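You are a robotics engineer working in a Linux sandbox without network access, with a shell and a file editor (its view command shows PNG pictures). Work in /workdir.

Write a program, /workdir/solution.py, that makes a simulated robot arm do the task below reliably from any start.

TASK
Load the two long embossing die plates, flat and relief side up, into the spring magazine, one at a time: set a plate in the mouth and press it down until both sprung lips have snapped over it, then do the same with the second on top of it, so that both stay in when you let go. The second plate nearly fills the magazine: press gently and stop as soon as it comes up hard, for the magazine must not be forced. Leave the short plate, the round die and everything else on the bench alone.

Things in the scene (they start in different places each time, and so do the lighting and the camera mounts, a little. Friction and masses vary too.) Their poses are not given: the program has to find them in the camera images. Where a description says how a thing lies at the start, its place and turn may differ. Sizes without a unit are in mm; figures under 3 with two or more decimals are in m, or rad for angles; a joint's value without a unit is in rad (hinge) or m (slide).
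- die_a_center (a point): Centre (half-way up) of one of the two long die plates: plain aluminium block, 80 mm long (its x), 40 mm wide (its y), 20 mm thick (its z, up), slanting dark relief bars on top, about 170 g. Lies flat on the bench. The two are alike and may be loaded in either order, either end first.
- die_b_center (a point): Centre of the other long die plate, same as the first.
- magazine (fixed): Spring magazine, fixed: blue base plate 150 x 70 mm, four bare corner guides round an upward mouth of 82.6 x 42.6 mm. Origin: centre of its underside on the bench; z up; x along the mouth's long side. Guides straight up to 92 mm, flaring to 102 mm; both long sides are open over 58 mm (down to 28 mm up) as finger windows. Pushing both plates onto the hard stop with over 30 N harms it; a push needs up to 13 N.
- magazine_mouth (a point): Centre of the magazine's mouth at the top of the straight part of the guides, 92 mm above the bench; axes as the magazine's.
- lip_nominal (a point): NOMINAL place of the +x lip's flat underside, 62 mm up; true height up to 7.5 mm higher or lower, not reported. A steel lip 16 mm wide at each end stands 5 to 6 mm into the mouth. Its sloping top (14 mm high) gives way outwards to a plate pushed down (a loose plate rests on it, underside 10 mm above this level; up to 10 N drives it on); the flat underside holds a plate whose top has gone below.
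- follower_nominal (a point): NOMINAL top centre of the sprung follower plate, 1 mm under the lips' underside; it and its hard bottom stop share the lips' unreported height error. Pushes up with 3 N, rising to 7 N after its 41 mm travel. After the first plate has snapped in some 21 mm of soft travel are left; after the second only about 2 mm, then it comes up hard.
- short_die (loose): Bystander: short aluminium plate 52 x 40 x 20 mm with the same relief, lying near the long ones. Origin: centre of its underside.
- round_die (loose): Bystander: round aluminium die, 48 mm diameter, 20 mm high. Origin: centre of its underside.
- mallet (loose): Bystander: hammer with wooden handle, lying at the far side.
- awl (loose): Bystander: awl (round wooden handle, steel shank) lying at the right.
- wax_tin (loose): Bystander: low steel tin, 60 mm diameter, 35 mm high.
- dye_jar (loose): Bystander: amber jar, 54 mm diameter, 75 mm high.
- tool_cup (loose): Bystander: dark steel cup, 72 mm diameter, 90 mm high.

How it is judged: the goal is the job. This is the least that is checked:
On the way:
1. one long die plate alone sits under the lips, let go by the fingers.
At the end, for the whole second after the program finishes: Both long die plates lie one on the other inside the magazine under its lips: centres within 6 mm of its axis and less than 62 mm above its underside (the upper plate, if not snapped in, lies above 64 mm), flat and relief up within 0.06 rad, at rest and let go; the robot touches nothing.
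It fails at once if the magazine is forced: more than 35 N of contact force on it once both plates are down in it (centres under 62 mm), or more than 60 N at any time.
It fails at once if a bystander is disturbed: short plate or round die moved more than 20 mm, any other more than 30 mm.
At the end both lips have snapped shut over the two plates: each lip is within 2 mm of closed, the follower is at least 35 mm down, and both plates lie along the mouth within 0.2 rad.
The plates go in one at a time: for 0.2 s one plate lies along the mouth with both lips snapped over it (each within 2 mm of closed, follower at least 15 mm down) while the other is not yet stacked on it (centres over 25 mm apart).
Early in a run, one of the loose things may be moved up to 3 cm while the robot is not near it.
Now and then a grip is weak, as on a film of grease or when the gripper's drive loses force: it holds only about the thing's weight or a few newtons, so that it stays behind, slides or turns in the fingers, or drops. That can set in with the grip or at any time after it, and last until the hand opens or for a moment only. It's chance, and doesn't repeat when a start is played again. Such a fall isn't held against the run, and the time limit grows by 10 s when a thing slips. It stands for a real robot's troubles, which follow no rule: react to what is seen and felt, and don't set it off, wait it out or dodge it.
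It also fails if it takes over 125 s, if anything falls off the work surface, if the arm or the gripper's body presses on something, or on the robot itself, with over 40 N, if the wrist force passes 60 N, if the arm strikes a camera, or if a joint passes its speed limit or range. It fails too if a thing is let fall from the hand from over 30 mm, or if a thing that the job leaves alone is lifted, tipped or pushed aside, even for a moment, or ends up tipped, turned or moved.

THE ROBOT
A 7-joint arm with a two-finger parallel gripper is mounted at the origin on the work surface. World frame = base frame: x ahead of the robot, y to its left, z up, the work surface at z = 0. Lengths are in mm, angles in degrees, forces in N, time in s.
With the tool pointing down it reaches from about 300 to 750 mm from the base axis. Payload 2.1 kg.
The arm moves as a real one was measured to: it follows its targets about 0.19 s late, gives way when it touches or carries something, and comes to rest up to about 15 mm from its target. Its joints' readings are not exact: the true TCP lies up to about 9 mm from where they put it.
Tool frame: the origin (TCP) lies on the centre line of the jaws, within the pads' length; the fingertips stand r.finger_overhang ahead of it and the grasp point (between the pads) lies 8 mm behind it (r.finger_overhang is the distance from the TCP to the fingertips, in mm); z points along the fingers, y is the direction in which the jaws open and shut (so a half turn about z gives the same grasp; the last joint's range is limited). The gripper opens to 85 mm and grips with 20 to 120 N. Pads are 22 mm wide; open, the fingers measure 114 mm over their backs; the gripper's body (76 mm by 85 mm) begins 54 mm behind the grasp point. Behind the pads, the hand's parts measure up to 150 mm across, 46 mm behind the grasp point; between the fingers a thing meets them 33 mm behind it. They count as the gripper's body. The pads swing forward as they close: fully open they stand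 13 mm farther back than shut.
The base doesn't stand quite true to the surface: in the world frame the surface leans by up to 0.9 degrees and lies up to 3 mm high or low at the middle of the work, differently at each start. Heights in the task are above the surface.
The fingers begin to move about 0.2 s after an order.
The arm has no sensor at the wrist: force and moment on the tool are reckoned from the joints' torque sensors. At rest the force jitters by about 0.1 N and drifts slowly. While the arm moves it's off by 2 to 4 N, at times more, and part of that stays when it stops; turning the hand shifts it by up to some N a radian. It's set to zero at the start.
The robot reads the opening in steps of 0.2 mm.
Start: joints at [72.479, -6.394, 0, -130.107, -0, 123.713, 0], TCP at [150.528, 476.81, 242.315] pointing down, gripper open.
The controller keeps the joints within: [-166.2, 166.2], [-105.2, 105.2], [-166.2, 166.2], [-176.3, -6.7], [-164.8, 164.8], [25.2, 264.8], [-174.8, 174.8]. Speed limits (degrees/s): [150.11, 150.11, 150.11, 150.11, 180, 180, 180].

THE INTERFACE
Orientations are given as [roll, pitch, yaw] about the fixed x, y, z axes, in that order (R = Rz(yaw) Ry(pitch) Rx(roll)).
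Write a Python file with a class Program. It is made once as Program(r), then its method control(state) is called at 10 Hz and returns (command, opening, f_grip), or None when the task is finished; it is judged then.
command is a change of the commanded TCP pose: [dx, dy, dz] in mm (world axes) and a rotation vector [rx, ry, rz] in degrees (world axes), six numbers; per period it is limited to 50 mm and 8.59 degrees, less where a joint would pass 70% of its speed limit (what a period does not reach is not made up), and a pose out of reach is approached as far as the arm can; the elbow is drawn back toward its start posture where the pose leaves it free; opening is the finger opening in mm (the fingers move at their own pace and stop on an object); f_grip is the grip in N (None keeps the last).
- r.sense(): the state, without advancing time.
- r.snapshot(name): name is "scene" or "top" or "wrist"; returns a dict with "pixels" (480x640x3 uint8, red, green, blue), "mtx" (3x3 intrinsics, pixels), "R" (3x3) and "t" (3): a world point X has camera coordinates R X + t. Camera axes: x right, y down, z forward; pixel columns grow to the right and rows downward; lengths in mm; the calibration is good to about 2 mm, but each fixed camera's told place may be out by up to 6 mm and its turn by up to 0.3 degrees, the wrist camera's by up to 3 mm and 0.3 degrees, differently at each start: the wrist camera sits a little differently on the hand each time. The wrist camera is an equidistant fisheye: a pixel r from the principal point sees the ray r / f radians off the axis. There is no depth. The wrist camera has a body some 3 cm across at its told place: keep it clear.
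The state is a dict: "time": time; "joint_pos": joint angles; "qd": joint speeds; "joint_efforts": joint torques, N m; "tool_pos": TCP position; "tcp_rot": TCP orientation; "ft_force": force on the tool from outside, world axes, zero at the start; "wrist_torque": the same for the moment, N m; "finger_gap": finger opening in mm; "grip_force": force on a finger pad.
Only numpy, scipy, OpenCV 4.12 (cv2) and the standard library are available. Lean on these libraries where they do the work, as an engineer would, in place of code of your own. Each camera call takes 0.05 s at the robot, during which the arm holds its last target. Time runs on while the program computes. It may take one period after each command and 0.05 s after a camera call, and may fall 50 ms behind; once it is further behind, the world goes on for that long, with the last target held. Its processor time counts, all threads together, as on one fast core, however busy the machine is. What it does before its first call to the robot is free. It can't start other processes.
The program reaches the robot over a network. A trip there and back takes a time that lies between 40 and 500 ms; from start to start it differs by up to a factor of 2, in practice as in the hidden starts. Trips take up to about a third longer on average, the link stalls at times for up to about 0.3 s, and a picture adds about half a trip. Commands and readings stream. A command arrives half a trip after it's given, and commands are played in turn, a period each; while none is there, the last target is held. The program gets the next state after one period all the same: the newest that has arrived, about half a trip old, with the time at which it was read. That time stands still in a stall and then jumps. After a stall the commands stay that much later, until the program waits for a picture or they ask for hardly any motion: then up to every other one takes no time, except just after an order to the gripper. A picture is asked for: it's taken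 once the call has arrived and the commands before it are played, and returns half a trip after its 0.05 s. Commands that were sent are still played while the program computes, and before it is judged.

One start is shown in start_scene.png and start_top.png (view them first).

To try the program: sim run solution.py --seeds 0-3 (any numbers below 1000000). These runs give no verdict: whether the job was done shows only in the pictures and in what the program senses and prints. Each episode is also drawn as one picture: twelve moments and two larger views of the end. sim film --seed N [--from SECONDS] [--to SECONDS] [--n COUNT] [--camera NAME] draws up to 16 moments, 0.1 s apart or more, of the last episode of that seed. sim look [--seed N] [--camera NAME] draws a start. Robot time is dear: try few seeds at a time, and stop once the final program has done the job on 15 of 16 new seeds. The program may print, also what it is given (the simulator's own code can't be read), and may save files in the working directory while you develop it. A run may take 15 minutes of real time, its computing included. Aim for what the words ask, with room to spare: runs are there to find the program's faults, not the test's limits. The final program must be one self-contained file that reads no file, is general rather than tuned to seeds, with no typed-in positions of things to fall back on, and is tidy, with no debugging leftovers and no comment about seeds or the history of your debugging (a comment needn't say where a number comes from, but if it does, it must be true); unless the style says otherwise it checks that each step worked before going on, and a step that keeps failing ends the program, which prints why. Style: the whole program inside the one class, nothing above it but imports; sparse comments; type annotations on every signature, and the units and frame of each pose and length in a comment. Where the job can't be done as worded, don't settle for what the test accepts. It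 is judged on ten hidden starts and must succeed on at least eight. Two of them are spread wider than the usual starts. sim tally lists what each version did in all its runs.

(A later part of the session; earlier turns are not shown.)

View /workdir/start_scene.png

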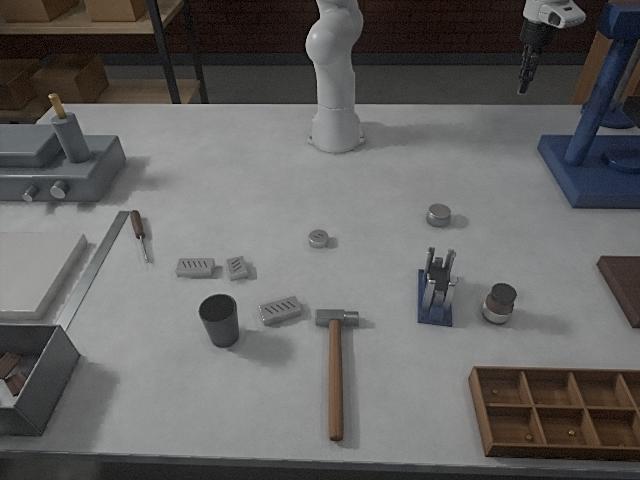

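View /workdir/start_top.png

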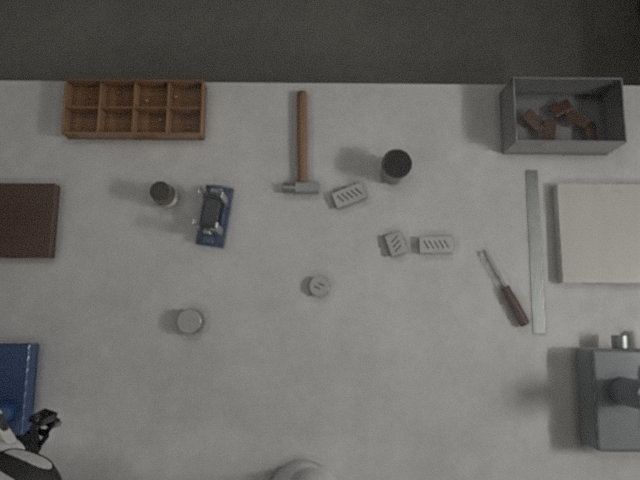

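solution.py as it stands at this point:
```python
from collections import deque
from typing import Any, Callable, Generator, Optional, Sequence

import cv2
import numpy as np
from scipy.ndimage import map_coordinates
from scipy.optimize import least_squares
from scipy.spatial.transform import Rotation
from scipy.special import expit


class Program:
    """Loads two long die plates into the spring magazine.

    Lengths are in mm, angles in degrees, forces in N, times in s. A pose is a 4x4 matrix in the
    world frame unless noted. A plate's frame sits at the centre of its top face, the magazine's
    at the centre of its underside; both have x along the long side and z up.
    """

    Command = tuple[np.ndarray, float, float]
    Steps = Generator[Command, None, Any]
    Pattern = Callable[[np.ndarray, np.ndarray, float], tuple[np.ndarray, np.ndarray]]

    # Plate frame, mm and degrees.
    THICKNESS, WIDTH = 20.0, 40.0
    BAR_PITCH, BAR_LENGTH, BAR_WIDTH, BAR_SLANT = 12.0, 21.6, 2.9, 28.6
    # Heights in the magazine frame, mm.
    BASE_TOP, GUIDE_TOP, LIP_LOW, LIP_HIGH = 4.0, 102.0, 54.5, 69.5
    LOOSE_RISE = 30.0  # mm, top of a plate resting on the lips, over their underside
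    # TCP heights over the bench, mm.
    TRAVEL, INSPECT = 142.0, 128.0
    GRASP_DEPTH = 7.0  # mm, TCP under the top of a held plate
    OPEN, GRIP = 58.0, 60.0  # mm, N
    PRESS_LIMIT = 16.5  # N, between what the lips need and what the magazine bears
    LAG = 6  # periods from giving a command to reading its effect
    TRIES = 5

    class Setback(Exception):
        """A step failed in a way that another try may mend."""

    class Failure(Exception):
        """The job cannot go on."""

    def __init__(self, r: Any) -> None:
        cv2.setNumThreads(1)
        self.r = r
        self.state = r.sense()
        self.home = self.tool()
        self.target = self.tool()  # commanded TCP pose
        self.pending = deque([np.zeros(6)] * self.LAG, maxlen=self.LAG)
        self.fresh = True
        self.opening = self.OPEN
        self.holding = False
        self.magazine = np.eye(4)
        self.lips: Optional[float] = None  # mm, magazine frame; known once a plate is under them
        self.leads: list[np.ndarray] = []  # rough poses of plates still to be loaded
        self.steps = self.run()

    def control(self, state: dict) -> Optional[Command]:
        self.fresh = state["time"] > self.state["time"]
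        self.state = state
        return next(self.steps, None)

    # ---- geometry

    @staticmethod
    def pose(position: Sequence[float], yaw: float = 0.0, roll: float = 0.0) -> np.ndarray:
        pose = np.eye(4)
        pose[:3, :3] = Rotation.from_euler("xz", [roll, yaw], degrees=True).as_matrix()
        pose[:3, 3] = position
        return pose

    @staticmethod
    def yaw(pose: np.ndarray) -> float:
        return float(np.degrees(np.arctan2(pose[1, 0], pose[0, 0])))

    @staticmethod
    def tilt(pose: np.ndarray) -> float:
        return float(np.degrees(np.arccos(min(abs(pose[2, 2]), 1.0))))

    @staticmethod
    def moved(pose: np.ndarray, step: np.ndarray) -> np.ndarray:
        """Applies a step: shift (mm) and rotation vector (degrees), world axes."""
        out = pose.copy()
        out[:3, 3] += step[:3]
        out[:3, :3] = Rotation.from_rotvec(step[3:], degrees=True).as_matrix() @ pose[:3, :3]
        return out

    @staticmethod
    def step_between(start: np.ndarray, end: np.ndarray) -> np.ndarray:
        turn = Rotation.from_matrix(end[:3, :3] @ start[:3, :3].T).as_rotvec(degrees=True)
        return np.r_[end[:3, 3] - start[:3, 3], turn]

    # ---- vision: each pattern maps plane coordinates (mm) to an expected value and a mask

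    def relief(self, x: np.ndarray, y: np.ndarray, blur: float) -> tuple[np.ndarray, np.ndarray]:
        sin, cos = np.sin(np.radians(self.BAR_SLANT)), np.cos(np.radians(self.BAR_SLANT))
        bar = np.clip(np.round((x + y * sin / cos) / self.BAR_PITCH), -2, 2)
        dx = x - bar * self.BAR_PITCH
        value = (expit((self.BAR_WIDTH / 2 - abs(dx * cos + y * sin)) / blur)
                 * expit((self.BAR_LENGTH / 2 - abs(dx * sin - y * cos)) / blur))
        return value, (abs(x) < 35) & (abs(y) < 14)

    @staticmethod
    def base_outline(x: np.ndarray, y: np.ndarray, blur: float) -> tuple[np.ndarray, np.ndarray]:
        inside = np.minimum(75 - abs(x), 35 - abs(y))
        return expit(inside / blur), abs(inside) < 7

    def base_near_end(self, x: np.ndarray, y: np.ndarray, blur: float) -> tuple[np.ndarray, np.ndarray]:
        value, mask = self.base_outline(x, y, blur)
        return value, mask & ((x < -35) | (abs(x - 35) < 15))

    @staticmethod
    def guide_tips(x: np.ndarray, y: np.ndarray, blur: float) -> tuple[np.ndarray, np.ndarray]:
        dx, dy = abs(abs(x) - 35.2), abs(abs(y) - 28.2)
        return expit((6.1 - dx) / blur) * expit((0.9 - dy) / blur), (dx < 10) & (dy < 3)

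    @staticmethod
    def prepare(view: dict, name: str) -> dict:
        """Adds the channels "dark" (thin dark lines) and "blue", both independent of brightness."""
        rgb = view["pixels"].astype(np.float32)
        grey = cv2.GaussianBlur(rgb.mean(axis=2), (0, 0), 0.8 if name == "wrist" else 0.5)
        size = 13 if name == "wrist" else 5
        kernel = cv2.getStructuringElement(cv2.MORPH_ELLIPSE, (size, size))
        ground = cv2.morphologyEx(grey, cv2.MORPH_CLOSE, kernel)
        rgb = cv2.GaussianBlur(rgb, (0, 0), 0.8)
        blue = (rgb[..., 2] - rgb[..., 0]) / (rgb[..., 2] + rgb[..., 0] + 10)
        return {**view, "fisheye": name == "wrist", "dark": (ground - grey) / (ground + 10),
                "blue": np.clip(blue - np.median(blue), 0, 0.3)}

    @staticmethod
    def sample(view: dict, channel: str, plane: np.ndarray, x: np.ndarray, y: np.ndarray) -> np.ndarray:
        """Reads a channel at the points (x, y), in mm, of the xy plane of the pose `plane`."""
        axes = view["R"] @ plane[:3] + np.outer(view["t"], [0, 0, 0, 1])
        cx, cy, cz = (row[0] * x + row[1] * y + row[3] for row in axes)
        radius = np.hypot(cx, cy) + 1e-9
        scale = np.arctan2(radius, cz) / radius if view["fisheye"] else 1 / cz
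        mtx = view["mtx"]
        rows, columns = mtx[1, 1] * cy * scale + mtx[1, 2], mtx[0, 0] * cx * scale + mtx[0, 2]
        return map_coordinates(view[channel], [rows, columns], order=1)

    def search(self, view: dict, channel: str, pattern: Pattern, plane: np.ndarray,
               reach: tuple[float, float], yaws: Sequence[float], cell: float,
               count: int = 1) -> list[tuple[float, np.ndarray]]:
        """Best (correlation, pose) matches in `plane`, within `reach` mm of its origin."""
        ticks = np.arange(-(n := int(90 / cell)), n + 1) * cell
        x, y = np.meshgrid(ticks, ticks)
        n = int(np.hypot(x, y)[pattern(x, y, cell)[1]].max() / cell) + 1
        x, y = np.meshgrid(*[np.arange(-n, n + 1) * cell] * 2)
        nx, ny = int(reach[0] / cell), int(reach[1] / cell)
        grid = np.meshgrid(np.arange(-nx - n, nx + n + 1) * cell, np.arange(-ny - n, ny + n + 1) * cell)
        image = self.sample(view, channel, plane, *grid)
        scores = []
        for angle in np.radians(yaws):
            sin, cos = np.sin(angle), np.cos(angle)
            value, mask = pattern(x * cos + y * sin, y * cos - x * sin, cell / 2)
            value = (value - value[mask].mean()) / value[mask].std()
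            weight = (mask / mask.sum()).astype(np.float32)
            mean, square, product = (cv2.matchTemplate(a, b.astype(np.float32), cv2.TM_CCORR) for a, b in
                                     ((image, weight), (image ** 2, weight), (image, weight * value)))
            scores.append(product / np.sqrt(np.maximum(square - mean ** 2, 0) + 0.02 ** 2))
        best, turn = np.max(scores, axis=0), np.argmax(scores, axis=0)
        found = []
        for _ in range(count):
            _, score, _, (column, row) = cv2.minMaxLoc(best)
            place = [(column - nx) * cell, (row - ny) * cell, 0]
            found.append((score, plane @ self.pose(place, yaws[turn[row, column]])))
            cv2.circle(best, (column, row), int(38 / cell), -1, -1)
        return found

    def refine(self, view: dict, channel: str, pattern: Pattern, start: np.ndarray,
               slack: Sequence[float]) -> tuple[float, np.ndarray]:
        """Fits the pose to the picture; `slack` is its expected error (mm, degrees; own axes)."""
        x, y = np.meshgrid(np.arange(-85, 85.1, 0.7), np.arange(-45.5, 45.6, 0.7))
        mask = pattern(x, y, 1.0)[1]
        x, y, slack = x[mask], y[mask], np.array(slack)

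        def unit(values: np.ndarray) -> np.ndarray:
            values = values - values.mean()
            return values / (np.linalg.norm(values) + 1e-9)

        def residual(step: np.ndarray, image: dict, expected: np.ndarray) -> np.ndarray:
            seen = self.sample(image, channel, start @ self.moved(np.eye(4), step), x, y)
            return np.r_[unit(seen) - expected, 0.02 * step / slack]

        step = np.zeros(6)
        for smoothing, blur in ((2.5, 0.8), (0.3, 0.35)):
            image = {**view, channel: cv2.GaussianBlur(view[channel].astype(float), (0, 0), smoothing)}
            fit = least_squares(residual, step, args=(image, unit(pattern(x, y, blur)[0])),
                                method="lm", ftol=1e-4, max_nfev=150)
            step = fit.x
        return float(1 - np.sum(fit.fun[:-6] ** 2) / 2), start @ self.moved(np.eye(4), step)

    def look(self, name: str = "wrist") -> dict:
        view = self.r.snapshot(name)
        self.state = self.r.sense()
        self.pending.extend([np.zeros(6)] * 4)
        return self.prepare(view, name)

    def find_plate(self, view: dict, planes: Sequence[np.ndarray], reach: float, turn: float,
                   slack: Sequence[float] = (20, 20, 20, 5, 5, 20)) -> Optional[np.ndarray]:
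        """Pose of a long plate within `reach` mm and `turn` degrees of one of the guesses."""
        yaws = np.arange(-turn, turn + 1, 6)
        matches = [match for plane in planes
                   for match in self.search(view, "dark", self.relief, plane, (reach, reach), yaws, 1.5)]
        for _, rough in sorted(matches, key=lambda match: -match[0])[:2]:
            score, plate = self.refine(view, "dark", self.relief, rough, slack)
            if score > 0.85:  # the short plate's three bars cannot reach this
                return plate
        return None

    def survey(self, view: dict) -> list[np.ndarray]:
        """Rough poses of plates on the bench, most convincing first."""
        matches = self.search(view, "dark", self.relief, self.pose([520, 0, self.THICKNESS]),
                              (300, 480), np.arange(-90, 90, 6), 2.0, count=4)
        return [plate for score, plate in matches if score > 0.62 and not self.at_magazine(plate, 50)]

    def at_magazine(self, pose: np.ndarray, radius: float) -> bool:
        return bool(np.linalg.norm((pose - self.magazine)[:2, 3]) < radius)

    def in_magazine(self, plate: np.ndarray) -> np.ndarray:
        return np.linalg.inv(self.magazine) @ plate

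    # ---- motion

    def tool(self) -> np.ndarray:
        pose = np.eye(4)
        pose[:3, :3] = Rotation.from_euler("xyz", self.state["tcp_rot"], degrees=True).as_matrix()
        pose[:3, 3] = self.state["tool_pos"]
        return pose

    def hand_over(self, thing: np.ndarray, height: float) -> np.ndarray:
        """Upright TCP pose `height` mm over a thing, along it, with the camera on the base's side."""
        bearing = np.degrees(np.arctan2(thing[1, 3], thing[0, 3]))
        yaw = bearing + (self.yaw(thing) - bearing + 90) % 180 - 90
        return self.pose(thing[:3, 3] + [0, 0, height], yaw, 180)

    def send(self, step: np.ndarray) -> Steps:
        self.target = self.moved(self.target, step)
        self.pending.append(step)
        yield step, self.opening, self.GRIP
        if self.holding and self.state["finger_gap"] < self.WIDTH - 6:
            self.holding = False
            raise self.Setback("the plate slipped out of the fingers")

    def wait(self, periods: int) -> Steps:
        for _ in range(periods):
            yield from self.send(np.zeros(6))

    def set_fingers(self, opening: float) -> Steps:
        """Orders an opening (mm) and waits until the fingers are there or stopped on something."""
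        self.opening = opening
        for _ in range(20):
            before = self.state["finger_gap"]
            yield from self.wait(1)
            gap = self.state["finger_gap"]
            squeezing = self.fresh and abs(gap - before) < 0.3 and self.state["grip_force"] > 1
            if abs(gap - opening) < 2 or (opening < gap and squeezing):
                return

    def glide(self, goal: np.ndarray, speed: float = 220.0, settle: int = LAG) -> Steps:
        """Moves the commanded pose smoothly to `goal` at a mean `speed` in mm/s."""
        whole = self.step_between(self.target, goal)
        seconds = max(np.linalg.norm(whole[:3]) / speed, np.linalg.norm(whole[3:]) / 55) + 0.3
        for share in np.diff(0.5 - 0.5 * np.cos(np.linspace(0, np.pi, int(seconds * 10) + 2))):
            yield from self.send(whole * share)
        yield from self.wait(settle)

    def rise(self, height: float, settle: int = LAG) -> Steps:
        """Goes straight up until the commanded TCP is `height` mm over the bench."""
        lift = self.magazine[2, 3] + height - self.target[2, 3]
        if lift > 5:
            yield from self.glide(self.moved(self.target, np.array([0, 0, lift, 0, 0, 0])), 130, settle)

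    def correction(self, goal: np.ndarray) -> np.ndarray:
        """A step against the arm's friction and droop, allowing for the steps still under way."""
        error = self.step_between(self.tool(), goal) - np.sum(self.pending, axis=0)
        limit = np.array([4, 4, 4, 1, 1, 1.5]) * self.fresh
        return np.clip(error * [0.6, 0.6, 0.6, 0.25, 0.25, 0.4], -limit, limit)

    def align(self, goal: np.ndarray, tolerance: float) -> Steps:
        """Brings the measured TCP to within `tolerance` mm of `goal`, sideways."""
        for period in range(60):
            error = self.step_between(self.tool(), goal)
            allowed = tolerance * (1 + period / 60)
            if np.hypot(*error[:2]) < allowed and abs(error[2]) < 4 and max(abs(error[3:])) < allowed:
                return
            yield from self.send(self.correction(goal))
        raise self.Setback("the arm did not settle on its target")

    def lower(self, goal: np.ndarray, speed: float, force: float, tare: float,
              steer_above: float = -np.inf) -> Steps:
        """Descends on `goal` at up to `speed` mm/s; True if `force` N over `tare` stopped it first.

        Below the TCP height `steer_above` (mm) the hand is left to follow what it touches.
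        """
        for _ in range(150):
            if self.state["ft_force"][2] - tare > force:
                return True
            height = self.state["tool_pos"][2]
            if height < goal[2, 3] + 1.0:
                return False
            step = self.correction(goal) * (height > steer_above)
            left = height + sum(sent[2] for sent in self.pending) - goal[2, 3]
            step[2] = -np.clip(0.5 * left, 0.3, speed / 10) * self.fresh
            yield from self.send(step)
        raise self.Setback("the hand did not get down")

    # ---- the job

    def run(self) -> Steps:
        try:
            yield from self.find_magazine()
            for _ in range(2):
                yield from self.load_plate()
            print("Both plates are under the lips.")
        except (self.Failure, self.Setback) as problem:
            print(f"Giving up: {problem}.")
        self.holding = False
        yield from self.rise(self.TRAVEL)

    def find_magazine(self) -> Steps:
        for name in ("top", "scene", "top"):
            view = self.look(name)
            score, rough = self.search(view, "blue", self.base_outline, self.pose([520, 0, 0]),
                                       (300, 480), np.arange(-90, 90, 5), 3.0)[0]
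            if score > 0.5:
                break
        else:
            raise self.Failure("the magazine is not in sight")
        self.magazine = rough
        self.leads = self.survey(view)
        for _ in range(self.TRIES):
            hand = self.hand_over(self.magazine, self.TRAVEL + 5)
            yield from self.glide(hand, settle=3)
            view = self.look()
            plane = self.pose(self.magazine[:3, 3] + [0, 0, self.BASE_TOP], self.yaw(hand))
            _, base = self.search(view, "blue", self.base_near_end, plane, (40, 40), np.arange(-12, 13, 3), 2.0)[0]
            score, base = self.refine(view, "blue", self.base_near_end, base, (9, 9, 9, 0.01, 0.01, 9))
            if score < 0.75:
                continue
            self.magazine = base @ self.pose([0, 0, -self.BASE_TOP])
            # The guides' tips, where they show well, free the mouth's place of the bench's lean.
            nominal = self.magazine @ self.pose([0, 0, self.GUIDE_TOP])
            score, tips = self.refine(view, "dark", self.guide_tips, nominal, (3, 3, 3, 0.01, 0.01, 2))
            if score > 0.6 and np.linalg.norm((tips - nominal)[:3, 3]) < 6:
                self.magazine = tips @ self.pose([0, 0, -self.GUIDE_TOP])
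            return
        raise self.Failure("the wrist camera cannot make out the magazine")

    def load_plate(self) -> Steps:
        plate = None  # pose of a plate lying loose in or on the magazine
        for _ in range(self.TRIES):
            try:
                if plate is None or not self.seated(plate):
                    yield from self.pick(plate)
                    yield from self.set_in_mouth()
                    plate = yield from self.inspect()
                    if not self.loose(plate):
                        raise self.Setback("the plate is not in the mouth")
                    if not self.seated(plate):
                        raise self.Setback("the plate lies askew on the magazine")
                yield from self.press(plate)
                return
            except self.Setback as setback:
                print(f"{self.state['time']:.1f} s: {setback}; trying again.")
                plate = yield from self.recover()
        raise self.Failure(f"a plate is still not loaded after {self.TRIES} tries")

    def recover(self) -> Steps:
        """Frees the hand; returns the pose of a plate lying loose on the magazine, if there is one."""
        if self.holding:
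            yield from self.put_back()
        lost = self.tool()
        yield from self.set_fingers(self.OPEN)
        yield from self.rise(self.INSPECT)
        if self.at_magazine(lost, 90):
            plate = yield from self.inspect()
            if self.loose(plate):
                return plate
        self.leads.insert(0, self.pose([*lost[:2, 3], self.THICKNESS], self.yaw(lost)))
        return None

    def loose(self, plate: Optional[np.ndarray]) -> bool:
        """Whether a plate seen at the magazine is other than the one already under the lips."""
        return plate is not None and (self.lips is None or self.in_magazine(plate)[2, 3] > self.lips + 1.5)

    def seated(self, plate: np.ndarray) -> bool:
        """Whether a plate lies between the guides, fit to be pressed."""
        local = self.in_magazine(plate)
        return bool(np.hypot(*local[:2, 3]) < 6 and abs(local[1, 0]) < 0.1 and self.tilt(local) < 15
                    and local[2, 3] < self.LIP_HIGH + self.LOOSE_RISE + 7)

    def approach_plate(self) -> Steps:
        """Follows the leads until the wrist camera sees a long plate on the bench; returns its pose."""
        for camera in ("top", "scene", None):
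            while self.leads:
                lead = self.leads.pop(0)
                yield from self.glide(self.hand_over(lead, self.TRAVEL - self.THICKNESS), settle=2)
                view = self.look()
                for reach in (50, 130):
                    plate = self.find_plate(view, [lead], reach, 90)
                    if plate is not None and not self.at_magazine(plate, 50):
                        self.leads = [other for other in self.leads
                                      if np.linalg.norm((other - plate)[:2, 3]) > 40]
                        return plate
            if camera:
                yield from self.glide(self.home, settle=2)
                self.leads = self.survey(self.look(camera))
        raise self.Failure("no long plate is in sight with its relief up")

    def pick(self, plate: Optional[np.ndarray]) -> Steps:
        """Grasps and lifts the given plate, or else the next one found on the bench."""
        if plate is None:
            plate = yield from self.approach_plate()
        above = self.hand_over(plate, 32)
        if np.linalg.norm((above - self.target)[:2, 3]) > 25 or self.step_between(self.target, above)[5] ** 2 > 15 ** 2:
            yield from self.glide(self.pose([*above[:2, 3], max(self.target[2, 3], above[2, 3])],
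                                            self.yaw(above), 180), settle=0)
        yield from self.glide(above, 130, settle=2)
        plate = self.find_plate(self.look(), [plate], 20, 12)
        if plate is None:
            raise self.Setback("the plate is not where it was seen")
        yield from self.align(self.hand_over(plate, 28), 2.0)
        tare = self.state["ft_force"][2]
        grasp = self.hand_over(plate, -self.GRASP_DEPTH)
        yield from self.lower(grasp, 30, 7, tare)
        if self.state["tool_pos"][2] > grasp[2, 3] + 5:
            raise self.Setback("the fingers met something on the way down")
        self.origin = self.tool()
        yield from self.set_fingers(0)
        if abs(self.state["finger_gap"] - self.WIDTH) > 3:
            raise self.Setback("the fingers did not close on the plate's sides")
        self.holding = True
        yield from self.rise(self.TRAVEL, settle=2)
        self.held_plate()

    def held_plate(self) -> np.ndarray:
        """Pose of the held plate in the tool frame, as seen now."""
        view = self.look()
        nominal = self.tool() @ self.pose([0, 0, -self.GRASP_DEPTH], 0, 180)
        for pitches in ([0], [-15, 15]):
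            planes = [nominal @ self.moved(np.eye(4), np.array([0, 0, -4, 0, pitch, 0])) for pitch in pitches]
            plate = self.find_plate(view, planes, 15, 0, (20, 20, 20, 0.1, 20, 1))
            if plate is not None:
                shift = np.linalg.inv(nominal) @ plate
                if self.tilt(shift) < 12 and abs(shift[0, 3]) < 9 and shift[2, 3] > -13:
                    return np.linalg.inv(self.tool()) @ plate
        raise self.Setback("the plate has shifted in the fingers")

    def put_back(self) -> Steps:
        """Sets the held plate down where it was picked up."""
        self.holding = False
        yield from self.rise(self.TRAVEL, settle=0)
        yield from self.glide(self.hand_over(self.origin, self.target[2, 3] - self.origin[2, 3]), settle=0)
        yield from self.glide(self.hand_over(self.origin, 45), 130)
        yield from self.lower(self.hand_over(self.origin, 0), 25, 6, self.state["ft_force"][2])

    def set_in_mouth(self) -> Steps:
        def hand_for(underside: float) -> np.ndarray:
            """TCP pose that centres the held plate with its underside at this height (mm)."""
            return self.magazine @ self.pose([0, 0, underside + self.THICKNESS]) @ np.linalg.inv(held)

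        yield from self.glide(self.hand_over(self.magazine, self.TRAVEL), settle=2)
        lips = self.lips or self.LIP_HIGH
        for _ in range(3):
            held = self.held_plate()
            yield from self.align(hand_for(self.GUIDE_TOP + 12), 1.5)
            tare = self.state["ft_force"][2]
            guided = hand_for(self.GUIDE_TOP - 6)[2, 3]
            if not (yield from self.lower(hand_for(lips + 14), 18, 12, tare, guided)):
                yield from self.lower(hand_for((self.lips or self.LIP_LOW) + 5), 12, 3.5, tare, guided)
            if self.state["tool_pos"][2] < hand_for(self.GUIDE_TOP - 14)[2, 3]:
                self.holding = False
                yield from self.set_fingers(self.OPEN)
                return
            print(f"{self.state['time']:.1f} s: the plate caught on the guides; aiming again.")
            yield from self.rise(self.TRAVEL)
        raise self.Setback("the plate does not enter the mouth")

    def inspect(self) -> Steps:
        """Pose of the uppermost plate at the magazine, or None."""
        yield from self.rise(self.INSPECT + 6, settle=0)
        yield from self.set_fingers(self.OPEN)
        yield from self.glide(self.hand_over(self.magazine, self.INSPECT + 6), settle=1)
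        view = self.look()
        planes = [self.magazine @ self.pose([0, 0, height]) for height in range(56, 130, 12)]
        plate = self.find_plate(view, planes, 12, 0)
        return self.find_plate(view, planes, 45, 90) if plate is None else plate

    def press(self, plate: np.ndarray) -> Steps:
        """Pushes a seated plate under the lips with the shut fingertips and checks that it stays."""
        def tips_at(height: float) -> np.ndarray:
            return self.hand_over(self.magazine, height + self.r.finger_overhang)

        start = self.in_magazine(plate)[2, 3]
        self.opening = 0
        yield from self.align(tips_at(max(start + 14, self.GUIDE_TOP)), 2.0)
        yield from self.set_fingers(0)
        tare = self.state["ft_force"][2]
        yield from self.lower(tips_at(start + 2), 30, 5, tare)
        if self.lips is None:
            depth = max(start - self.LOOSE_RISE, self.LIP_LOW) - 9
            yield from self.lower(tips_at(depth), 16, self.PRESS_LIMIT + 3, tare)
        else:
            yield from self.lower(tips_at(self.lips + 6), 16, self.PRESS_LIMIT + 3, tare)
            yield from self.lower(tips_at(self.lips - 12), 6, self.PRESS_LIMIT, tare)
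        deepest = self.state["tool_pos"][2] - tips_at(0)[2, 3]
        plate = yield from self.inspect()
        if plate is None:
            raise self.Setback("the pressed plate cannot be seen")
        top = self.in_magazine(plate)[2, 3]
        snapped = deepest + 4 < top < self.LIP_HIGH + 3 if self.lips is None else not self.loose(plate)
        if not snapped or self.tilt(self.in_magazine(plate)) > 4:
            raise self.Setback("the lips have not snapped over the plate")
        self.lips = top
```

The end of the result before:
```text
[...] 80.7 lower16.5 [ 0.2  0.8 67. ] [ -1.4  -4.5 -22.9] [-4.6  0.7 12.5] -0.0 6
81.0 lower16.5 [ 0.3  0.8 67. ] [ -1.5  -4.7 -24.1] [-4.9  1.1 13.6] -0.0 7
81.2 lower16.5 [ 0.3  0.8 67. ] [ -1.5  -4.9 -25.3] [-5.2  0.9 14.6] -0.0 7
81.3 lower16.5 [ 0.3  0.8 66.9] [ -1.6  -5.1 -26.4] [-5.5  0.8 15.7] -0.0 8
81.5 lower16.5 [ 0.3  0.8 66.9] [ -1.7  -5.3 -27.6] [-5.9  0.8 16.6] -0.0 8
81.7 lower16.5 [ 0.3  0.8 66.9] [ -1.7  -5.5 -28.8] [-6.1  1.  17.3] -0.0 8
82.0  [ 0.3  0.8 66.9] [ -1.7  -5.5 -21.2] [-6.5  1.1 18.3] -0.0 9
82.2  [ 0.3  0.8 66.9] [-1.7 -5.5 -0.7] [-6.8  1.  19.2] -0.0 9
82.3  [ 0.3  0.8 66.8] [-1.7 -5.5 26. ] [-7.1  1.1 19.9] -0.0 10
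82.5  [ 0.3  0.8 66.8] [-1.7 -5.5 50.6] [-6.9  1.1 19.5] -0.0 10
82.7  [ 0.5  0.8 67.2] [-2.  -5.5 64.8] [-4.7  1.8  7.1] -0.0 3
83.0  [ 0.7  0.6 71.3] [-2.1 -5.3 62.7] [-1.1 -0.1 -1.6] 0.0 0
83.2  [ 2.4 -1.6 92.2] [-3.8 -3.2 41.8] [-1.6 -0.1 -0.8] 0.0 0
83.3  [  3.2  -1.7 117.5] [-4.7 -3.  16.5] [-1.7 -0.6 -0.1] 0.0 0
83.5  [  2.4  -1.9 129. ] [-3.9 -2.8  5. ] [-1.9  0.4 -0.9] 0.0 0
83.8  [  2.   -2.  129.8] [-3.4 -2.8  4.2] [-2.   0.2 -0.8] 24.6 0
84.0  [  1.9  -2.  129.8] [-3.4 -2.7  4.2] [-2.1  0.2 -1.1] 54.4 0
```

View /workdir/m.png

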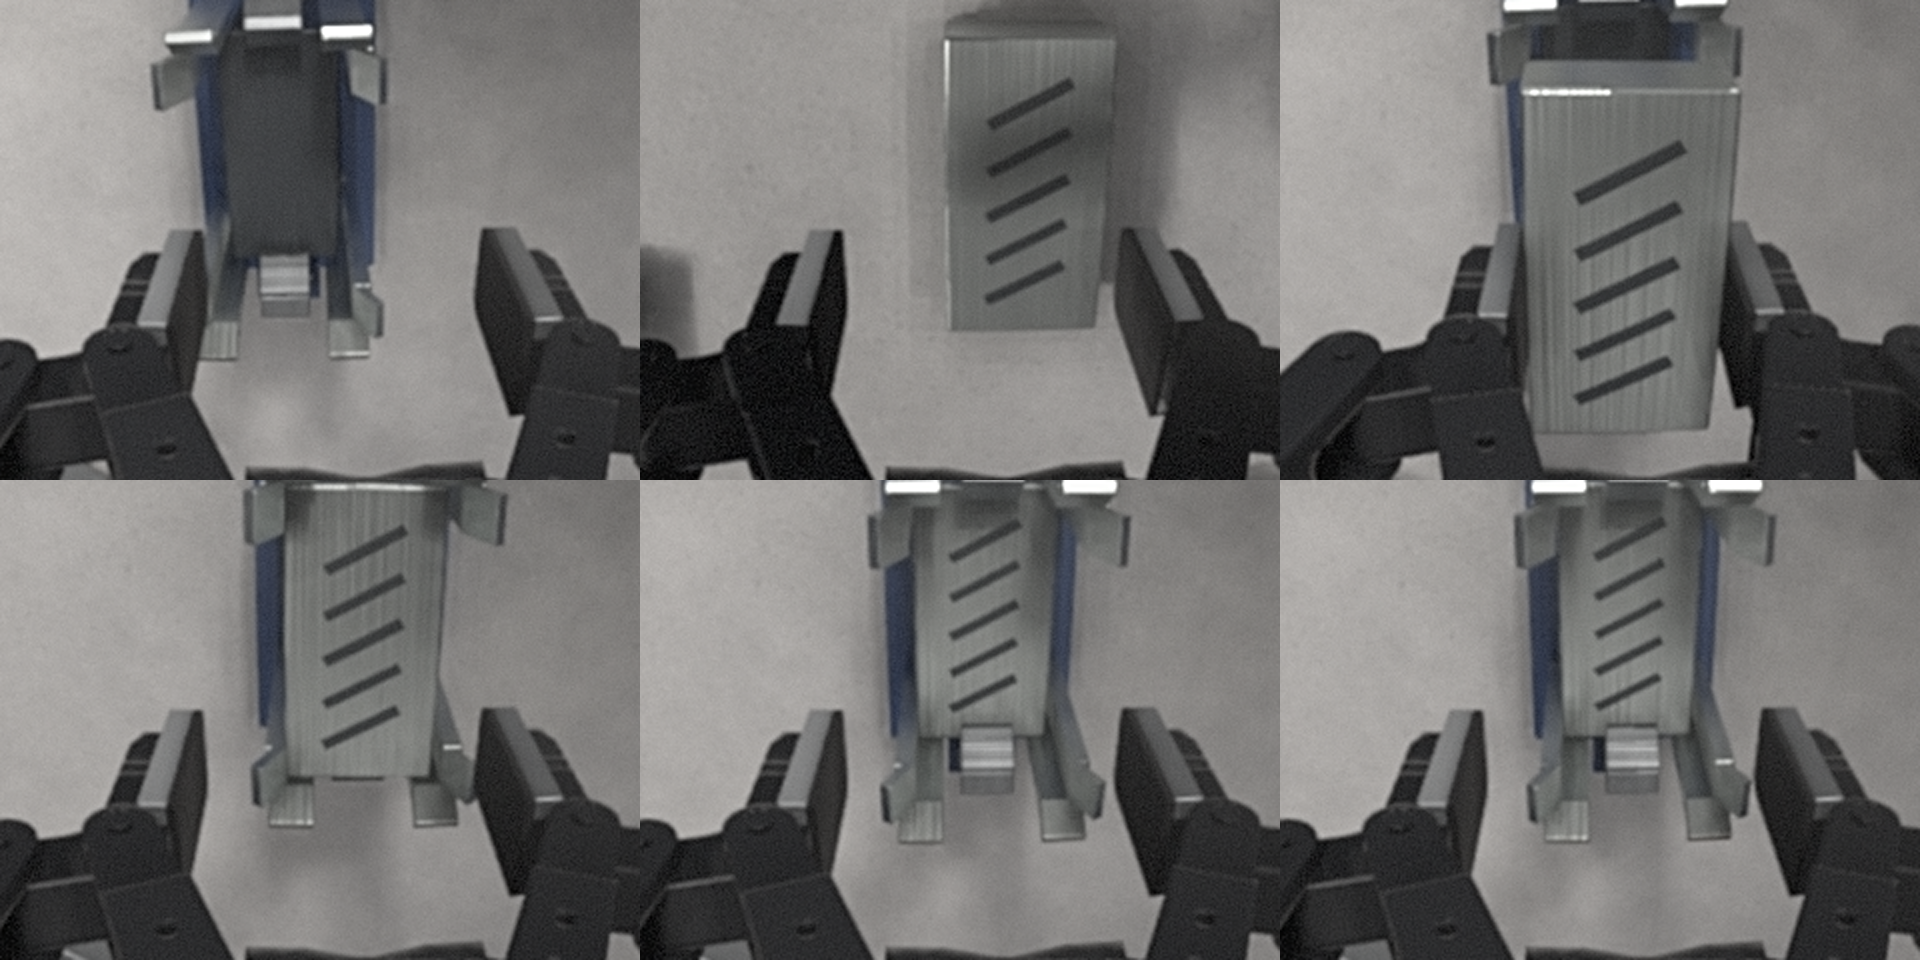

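```bash
cd /workdir; python3 - <<'E'
s=open('solution.py').read()
def rep(a,b):
    global s
    assert a in s,a
    s=s.replace(a,b)
rep("(abs(x) < 35) & (abs(y) < 14)","(abs(x) < 34) & (abs(y) < 14) & (abs(x + y * sin / cos) < 30)")
rep("self.opening = self.OPEN\n        self.holding = False\n","self.opening = self.WIDE\n        self.holding = False\n        self.origin = self.tool()  # TCP pose at the last grasp\n")
rep("OPEN, GRIP = 58.0, 60.0  # mm, N","WIDE, OPEN = 85.0, 58.0  # mm, finger openings\n    GRIP = 60.0  # N")
rep("PRESS_LIMIT = 16.5  # N, between what the lips need and what the magazine bears","PRESS_LIMIT = 18.0  # N, between what the lips need and what the magazine bears\n    HARD = 5.0  # N, rise over the sliding force that marks the bottom stop")
rep("""        if plate is None:
            plate = yield from self.approach_plate()
""","""        self.opening = self.OPEN
        if plate is None:
            plate = yield from self.approach_plate()
""")
rep("""self.LIP_LOW) - 9
            yield from self.lower(tips_at(depth), 16, self.PRESS_LIMIT + 3, tare)
        else:
            yield from self.lower(tips_at(self.lips + 6), 16, self.PRESS_LIMIT + 3, tare)
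            yield from self.lower(tips_at(self.lips - 12), 6, self.PRESS_LIMIT, tare)
""","""self.LIP_LOW) - 11
            yield from self.lower(tips_at(depth), 16, self.PRESS_LIMIT, tare)
        elif not (yield from self.lower(tips_at(self.lips + 5), 14, self.PRESS_LIMIT, tare)):
            sliding = max(np.median(self.forces) - tare, 3)
            limit = self.PRESS_LIMIT if self.pressed else min(sliding + self.HARD, self.PRESS_LIMIT)
            yield from self.lower(tips_at(self.lips - 12), 6, limit, tare, np.inf)
            self.pressed = True
""")
rep("deepest + 4 < top","deepest + 6 < top")
rep("self.in_magazine(plate)) > 4:","self.in_magazine(plate)) > 5:")
rep("        self.fresh = True\n","        self.forces = deque([0.0], maxlen=5)  # N, latest upward forces on the tool\n        self.fresh = True\n")
rep("        self.state = state\n        return","        self.state = state\n        self.forces.append(state[\"ft_force\"][2])\n        return")
rep("        self.leads: list","        self.pressed = False  # whether the stack has met the bottom stop\n        self.leads: list")
s=s.replace('tare = self.state["ft_force"][2]','tare = np.median(self.forces)').replace('6, self.state["ft_force"][2])','6, np.median(self.forces))')
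open('solution.py','w').write(s)
E
cat > v6.py <<'E'
exec(open('v4.py').read().split('for k in')[0])
log,V,M=pickle.load(open('d/run_485_77.pkl','rb'));P.magazine=M
for i in (8,9,14,15):
    v=P.prepare(V[i][1],'wrist')
    p=P.find_plate(v,[M@P.pose([0,0,h]) for h in range(56,130,12)],12,0);print(f(P.refine(v,'dark',P.relief,p,(20,20,20,5,5,20))),f((0,P.in_magazine(p))))
v=P.prepare(V[0][1],'top')
for r in P.search(v,'dark',P.relief,P.pose([520,0,20]),(300,480),np.arange(-90,90,6),2,5):print(f(r))
E
python3 v6.py; cat solution.py devtail.py > dev.py; sim run dev.py --seeds 0,2,4,6
```

```text
0.989 [485.5  76.6  89.7] [-0.55 -2.52 31.23] 0.000 [-0.74 -0.66 88.86] [-0.54 -2.45  0.18]
0.979 [486.    76.55  60.96] [-0.84  0.51 31.33] 0.000 [-0.29 -0.96 60.  ] [-0.81  0.48  0.27]
0.990 [485.02  76.16  90.81] [-0.42  0.07 31.29] 0.000 [-1.34 -0.79 89.89] [-0.41  0.07  0.23]
0.977 [485.41  76.09  61.52] [-0.52  1.07 31.45] 0.000 [-1.01 -1.04 60.52] [-0.5   1.01  0.39]
0.912 [ 522. -134.   20.] [ 0.  0. 84.]
0.888 [ 384. -174.   20.] [ 0.  0. 72.]
0.526 [ 584. -294.   20.] [  0.   0. -36.]
0.401 [642. -84.  20.] [ 0.  0. 24.]
0.376 [520. 108.  20.] [  0.   0. -84.]
seed 0: ran (67.08 s, 0.42 s of it while the program computed)
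  peaks (forces smoothed over 0.04 s; joint_speed as a share of its limit): {'wrist_N': 11.8, 'joint_speed': 0.33}
  printed:
    3.6 v1 base_near_end 0.95 world [488.2, 215.4, 5.2, -0.0, 0.0, -32.9]
    3.6 v1 guide_tips 0.52 world [481.5, 217.9, 115.2, -0.0, 0.0, -32.9]
    6.0 v2 relief 0.99 world [729.8, 50.7, 26.3, -1.2, 0.3, -0.6]
    7.5 v3 relief 0.99 world [729.4, 52.7, 24.9, -1.3, -0.4, -0.6]
    7.5   align 0.8s [-2.2, -0.0, 1.0, 0.0, 0.4, 0.3]
    8.3   lower(7) 2.5s False [-0.1, 0.1, 0.7, -0.0, 0.0, -0.0] maxlat 2.2 maxF 1.5
    13.4 v4 relief 0.99 hand [-0.2, 0.6, 6.5, -0.0, -0.5, 0.2]
    15.7 v5 relief 0.99 hand [0.2, 1.3, 6.0, -0.0, -0.9, 0.3]
    15.7   align 0.6s [-0.2, 1.5, 1.9, -0.4, 0.4, 0.3]
    16.3   lower(12) 2.7s False [-0.8, 0.2, 0.2, -0.1, -0.3, 0.1] maxlat 3.4 maxF 3.7
    19.0   lower(3.5) 0.7s True [-1.0, 0.4, 21.9, -0.2, -0.3, 0.1] maxlat 1.1 maxF 3.9
    22.1 v6 relief 0.99 mag [-1.9, -1.0, 99.8, 0.1, -0.9, -0.1]
    22.1   align 0.7s [1.6, 0.8, 2.0, 0.4, -0.1, 0.1]
    23.0   lower(5) 2.0s False [-3.1, -1.2, 0.5, -0.2, 0.5, 0.0] maxlat 6.0 maxF 0.7
    25.1   lower(18.0) 4.5s False [1.4, 0.9, 0.8, 0.1, -0.2, 0.0] maxlat 3.4 maxF 6.2
    32.3 v7 relief 0.99 mag [-1.1, 1.3, 72.4, -0.9, -0.1, 0.0]
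    35.4 v8 relief 0.99 world [519.2, -256.9, 22.2, -0.4, -0.5, -55.9]
    37.0 v9 relief 0.98 world [519.2, -254.5, 22.6, -0.3, 0.0, -55.6]
    37.0   align 0.7s [-1.6, 1.1, 2.7, -0.1, 0.4, 0.1]
    37.6   lower(7) 2.5s False [0.3, 0.0, 0.8, 0.1, -0.0, 0.0] maxlat 2.2 maxF 1.1
    42.7 v10 relief 0.97 hand [-0.6, 0.8, 6.4, -0.0, -0.5, 0.1]
    45.9 v11 relief 0.99 hand [-1.9, 0.7, 6.3, -0.0, -0.6, 0.1]
    45.9   align 1.1s [-1.6, 0.5, 1.1, -0.2, 0.3, 0.2]
    47.0   lower(12) 2.1s False [-1.5, 1.3, 1.0, -0.3, 0.4, -0.1] maxlat 2.5 maxF 2.7
    49.1   lower(3.5) 1.7s True [-1.7, 1.5, 3.4, -0.3, 0.1, -0.5] maxlat 2.3 maxF 3.9
    53.2 v12 relief 0.99 mag [-1.5, 0.0, 99.6, -0.3, -3.6, -0.6]
    53.2   align 0.8s [1.9, 0.4, 0.6, -0.0, -0.2, -0.2]
    54.1   lower(5) 1.9s False [-3.9, -2.0, 0.7, -0.4, 0.5, 0.1] maxlat 5.7 maxF 1.0
    56.0   lower(18.0) 2.5s False [0.6, -0.3, 0.6, -0.1, 0.1, 0.0] maxlat 4.4 maxF 7.2
    58.5   lower(9.033223639344587) 3.3s True [1.1, -0.1, 7.1, -0.0, 0.1, -0.0] maxlat 1.1 maxF 9.0
    64.5 v13 relief 0.99 mag [-0.8, 1.3, 71.8, -0.2, -0.2, 0.0]
    Both plates are under the lips.
    /workdir/d/run_488_215.pkl
seed 2: ran (65.63 s, 0.45 s of it while the program computed)
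  peaks (forces smoothed over 0.04 s; joint_speed as a share of its limit): {'wrist_N': 8.88, 'joint_speed': 0.45}
  printed:
    3.8 v1 base_near_end 0.96 world [501.5, 152.0, -1.5, 0.0, 0.0, -28.0]
    3.8 v1 guide_tips 0.55 world [503.4, 152.3, 94.4, 0.0, -0.0, -27.9]
    6.2 v2 relief 0.99 world [484.0, -150.8, 19.7, -0.8, 0.3, 9.5]
    7.7 v3 relief 0.99 world [483.3, -149.4, 19.8, -1.1, 0.5, 9.5]
    7.7   align 0.6s [-1.6, 0.8, 2.4, -0.2, 0.5, -0.2]
    8.3   lower(7) 2.5s False [-0.4, -0.6, 0.9, 0.2, -0.0, 0.3] maxlat 1.8 maxF 1.6
    13.4 v4 relief 0.98 hand [0.6, -0.1, 6.1, -0.0, 0.4, -0.1]
    15.7 v5 relief 0.99 hand [0.1, 0.1, 5.4, -0.0, -0.7, -0.1]
    15.7   align 0.7s [-1.2, -0.3, 1.2, 0.3, -0.4, -0.0]
    16.4   lower(12) 2.8s False [-1.8, 1.6, 0.5, -0.5, 0.9, 0.3] maxlat 3.9 maxF 1.8
    19.2   lower(3.5) 1.4s True [-1.5, 1.9, 17.7, -0.7, 0.8, 0.4] maxlat 2.6 maxF 4.8
    23.0 v6 relief 0.99 mag [-3.0, 0.2, 99.7, -0.6, 3.0, 0.1]
    23.0   align 0.7s [0.7, -0.8, 0.2, -0.3, -0.1, 0.3]
    23.9   lower(5) 1.8s False [-3.7, -0.7, 0.5, -0.2, 0.5, -0.0] maxlat 5.6 maxF 0.6
    25.7   lower(18.0) 4.1s False [0.6, 0.2, 0.8, 0.1, 0.1, -0.1] maxlat 3.8 maxF 7.4
    32.5 v7 relief 0.99 mag [-1.8, 1.0, 70.6, -0.1, -0.6, 0.1]
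    35.2 v8 relief 0.98 world [510.5, 41.4, 24.2, 0.5, 2.1, 64.5]
    36.8 v9 relief 0.98 world [510.0, 43.2, 22.4, -1.2, 1.2, 64.4]
    36.8   align 0.7s [-1.7, -0.7, 2.8, -0.2, 0.3, 0.3]
    37.5   lower(7) 2.7s False [0.3, 0.1, 1.0, -0.0, 0.0, -0.0] maxlat 1.8 maxF 1.1
    43.0 v10 relief 0.97 hand [0.5, -0.3, 6.3, -0.0, 0.9, 0.1]
    45.5 v11 relief 0.99 hand [1.7, -0.4, 4.3, -0.0, -0.7, 0.8]
    45.5   align 0.9s [0.2, -1.7, -0.1, -0.2, -0.4, 0.2]
    46.4   lower(12) 3.0s False [-1.4, 0.2, 0.9, -0.4, 0.9, 0.0] maxlat 4.2 maxF 1.5
    49.4   lower(3.5) 1.5s True [-1.8, 0.5, 3.8, -0.4, 0.9, 0.1] maxlat 1.8 maxF 3.6
    53.2 v12 relief 0.99 mag [-2.6, -0.2, 99.9, -0.6, -0.9, -0.4]
    53.2   align 0.7s [0.2, 1.8, -0.5, 0.2, 0.1, -0.4]
    54.1   lower(5) 1.8s False [-4.3, -1.3, 0.7, -0.2, 0.6, -0.0] maxlat 5.7 maxF 1.2
    55.9   lower(18.0) 2.8s False [0.4, -0.1, 0.9, -0.0, 0.0, -0.0] maxlat 4.5 maxF 6.6
    58.7   lower(8.036738790283774) 1.8s True [0.9, -0.1, 8.9, -0.0, -0.0, 0.0] maxlat 0.9 maxF 9.3
    63.1 v13 relief 0.99 mag [-1.1, 0.9, 70.8, 0.2, -0.3, 0.2]
    Both plates are under the lips.
    /workdir/d/run_501_152.pkl
seed 4: ran (72.47 s, 0.51 s of it while the program computed)
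  peaks (forces smoothed over 0.04 s; joint_speed as a share of its limit): {'wrist_N': 10.76, 'joint_speed': 0.45}
  printed:
    4.9 v1 base_near_end 0.95 world [683.5, 86.7, -0.6, -0.0, 0.0, -28.6]
    4.9 v1 guide_tips 0.60 world [678.5, 89.8, 109.5, -0.0, 0.0, -28.6]
    7.6 v2 relief 0.99 world [494.6, -233.4, 22.6, -1.1, 1.1, 41.5]
    9.2 v3 relief 0.99 world [493.7, -232.0, 23.9, -1.7, 2.1, 41.8]
    9.2   align 0.7s [-1.4, 1.1, 2.7, 0.1, 0.4, -0.3]
    9.9   lower(7) 2.5s False [0.2, -0.3, 0.8, 0.1, -0.0, 0.1] maxlat 1.8 maxF 0.9
    15.2 v4 relief 0.98 hand [0.6, -0.7, 6.4, -0.0, 1.9, 0.5]
    17.8 v5 relief 0.99 hand [-0.8, 0.3, 4.8, -0.0, 0.7, 0.7]
    17.8   align 1.3s [-0.2, 1.4, 1.4, 0.6, 0.2, 0.1]
    19.1   lower(12) 2.3s False [-1.9, 4.0, 0.7, 0.1, 0.9, 0.2] maxlat 4.4 maxF 2.8
    21.4   lower(3.5) 1.1s True [-2.1, 4.2, 18.6, 0.1, 1.0, 0.1] maxlat 4.7 maxF 3.5
    24.8 v6 relief 0.99 mag [-3.3, 1.3, 97.4, -1.5, 3.0, -0.0]
    24.8   align 0.9s [2.0, -0.3, 1.0, -0.5, -0.3, -0.0]
    25.8   lower(5) 2.2s False [-4.8, -0.3, 1.0, -0.2, 0.7, 0.0] maxlat 6.1 maxF 1.7
    28.0   lower(18.0) 4.3s False [0.3, -0.0, 0.8, 0.0, 0.1, -0.0] maxlat 4.8 maxF 4.9
    35.1 v7 relief 0.99 mag [-1.3, 3.1, 68.5, -1.2, 0.2, 0.2]
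    37.8 v8 relief 0.99 world [701.3, -91.3, 20.6, -1.5, 1.5, 54.9]
    39.5 v9 relief 0.98 world [700.1, -89.8, 21.3, -1.7, 2.1, 55.1]
    39.5   align 0.5s [-1.8, -0.7, 0.9, 0.2, 0.6, -0.5]
    40.0   lower(7) 2.6s False [-0.8, 0.1, 0.8, 0.0, 0.0, -0.0] maxlat 1.9 maxF 1.3
    45.3 v10 relief 0.97 hand [1.3, -0.5, 6.6, -0.1, 1.8, 0.3]
    47.8 v11 relief 0.98 hand [2.2, -0.3, 4.4, -0.0, 0.4, 0.7]
    47.8   align 1.7s [-1.2, 0.7, -0.2, 0.5, 0.6, -0.2]
    49.5   lower(12) 3.2s False [-1.6, 3.1, 0.8, 0.3, -0.2, 0.2] maxlat 3.9 maxF 1.1
    52.7   lower(3.5) 2.5s True [-1.5, 3.0, 2.3, 0.3, -0.2, 0.1] maxlat 3.5 maxF 3.6
    57.7 v12 relief 0.99 mag [-2.3, 1.5, 96.1, -0.9, 0.3, -0.4]
    57.7   align 0.9s [-1.5, -0.2, 3.6, 0.0, -0.3, -0.3]
    58.7   lower(5) 1.8s False [-1.9, -0.3, 0.9, -0.1, 0.7, -0.0] maxlat 3.8 maxF 1.1
    60.5   lower(18.0) 3.4s False [2.4, -0.1, 1.0, 0.0, -0.4, -0.0] maxlat 2.7 maxF 7.9
    63.9   lower(9.137345517961714) 3.3s True [1.6, -0.2, 10.2, 0.0, -0.4, -0.0] maxlat 2.4 maxF 9.2
    69.9 v13 relief 0.99 mag [-1.6, 3.1, 68.5, -1.6, -0.3, 0.1]
    Both plates are under the lips.
    /workdir/d/run_683_86.pkl
seed 6: ran (66.73 s, 0.53 s of it while the program computed)
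  peaks (forces smoothed over 0.04 s; joint_speed as a share of its limit): {'wrist_N': 8.67, 'joint_speed': 0.25}
  printed:
    3.9 v1 base_near_end 0.94 world [501.5, 193.4, 7.5, -0.0, 0.0, -8.1]
    3.9 v1 guide_tips 0.53 world [497.3, 193.8, 112.5, -0.0, 0.0, -8.4]
    6.6 v2 relief 0.99 world [432.9, -209.8, 26.7, 0.5, 0.7, 74.1]
    8.2 v3 relief 0.98 world [432.7, -207.9, 26.0, 0.9, 1.2, 74.0]
    8.2   align 0.5s [-1.2, -0.2, 3.1, -0.3, 1.0, -0.1]
    8.7   lower(7) 2.5s False [-1.7, 0.6, 0.9, 0.3, -0.2, -0.2] maxlat 2.4 maxF 0.9
    13.9 v4 relief 0.98 hand [1.5, 0.7, 6.6, -0.0, -1.5, 0.1]
    16.7 v5 relief 0.99 hand [0.6, 0.7, 6.5, -0.0, -1.7, -0.1]
    16.7   align 0.7s [-1.0, -1.0, 1.5, 0.2, -1.0, -0.3]
    17.4   lower(12) 2.7s False [-0.5, 0.9, 1.0, -0.3, 0.7, -0.0] maxlat 4.0 maxF 2.4
    20.1   lower(3.5) 0.9s True [-0.7, 1.0, 22.7, -0.3, 0.8, 0.0] maxlat 1.2 maxF 3.5
    23.5 v6 relief 0.99 mag [-0.8, 0.6, 100.0, -1.0, 2.0, -0.2]
    23.5   align 0.6s [1.7, 0.6, 1.8, 0.1, 0.8, 0.3]
    24.4   lower(5) 1.8s False [-3.0, -1.1, 0.6, 0.1, -0.0, -0.0] maxlat 4.2 maxF 1.3
    26.2   lower(18.0) 4.1s False [0.0, 0.4, 1.0, -0.1, 0.1, 0.0] maxlat 3.2 maxF 6.2
    33.0 v7 relief 0.99 mag [0.2, 2.1, 72.4, -1.0, 0.2, -0.2]
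    35.1 v8 relief 0.99 world [670.9, 6.4, 24.9, -1.7, 0.6, 14.4]
    36.7 v9 relief 0.99 world [670.0, 8.2, 24.2, -1.4, 0.4, 14.6]
    36.7   align 0.7s [-2.2, -0.3, 2.7, -0.4, 0.4, -0.2]
    37.4   lower(7) 2.4s False [0.2, -0.6, 0.9, 0.0, 0.0, -0.1] maxlat 2.7 maxF 2.2
    42.4 v10 relief 0.99 hand [0.1, 0.5, 5.6, -0.0, -0.1, 0.2]
    44.6 v11 relief 0.99 hand [0.8, 0.5, 5.1, -0.0, -0.1, 0.4]
    44.6   align 0.6s [0.4, 1.2, 1.3, 0.1, 0.8, 0.3]
    45.2   lower(12) 3.1s False [-0.9, 0.7, 0.7, 0.0, -0.2, 0.1] maxlat 3.3 maxF 1.0
    48.3   lower(3.5) 3.2s True [0.3, 0.7, 1.9, -0.0, -0.3, 0.1] maxlat 1.2 maxF 3.6
    53.8 v12 relief 0.99 mag [-1.0, 0.3, 101.2, -0.8, -0.2, -0.3]
    53.8   align 0.1s [2.0, 0.4, 1.7, 0.1, -0.8, -0.3]
    54.6   lower(5) 2.0s False [-3.5, -1.6, 1.0, -0.4, 0.6, 0.0] maxlat 3.8 maxF 1.1
    56.6   lower(18.0) 2.6s False [1.7, 1.5, 0.6, 0.0, 0.0, 0.0] maxlat 3.9 maxF 7.0
    59.2   lower(8.0) 2.3s True [1.9, 1.5, 6.1, 0.1, -0.2, 0.0] maxlat 2.4 maxF 8.3
    64.2 v13 relief 1.00 mag [0.1, 2.1, 72.4, -1.5, -0.0, -0.4]
    Both plates are under the lips.
    /workdir/d/run_501_193.pkl
seed 0 drawn, picture: /workdir/pics/film_6_0.png
seed 2 drawn, picture: /workdir/pics/film_6_2.png
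seed 4 drawn, picture: /workdir/pics/film_6_4.png
seed 6 drawn, picture: /workdir/pics/film_6_6.png
4 run
```

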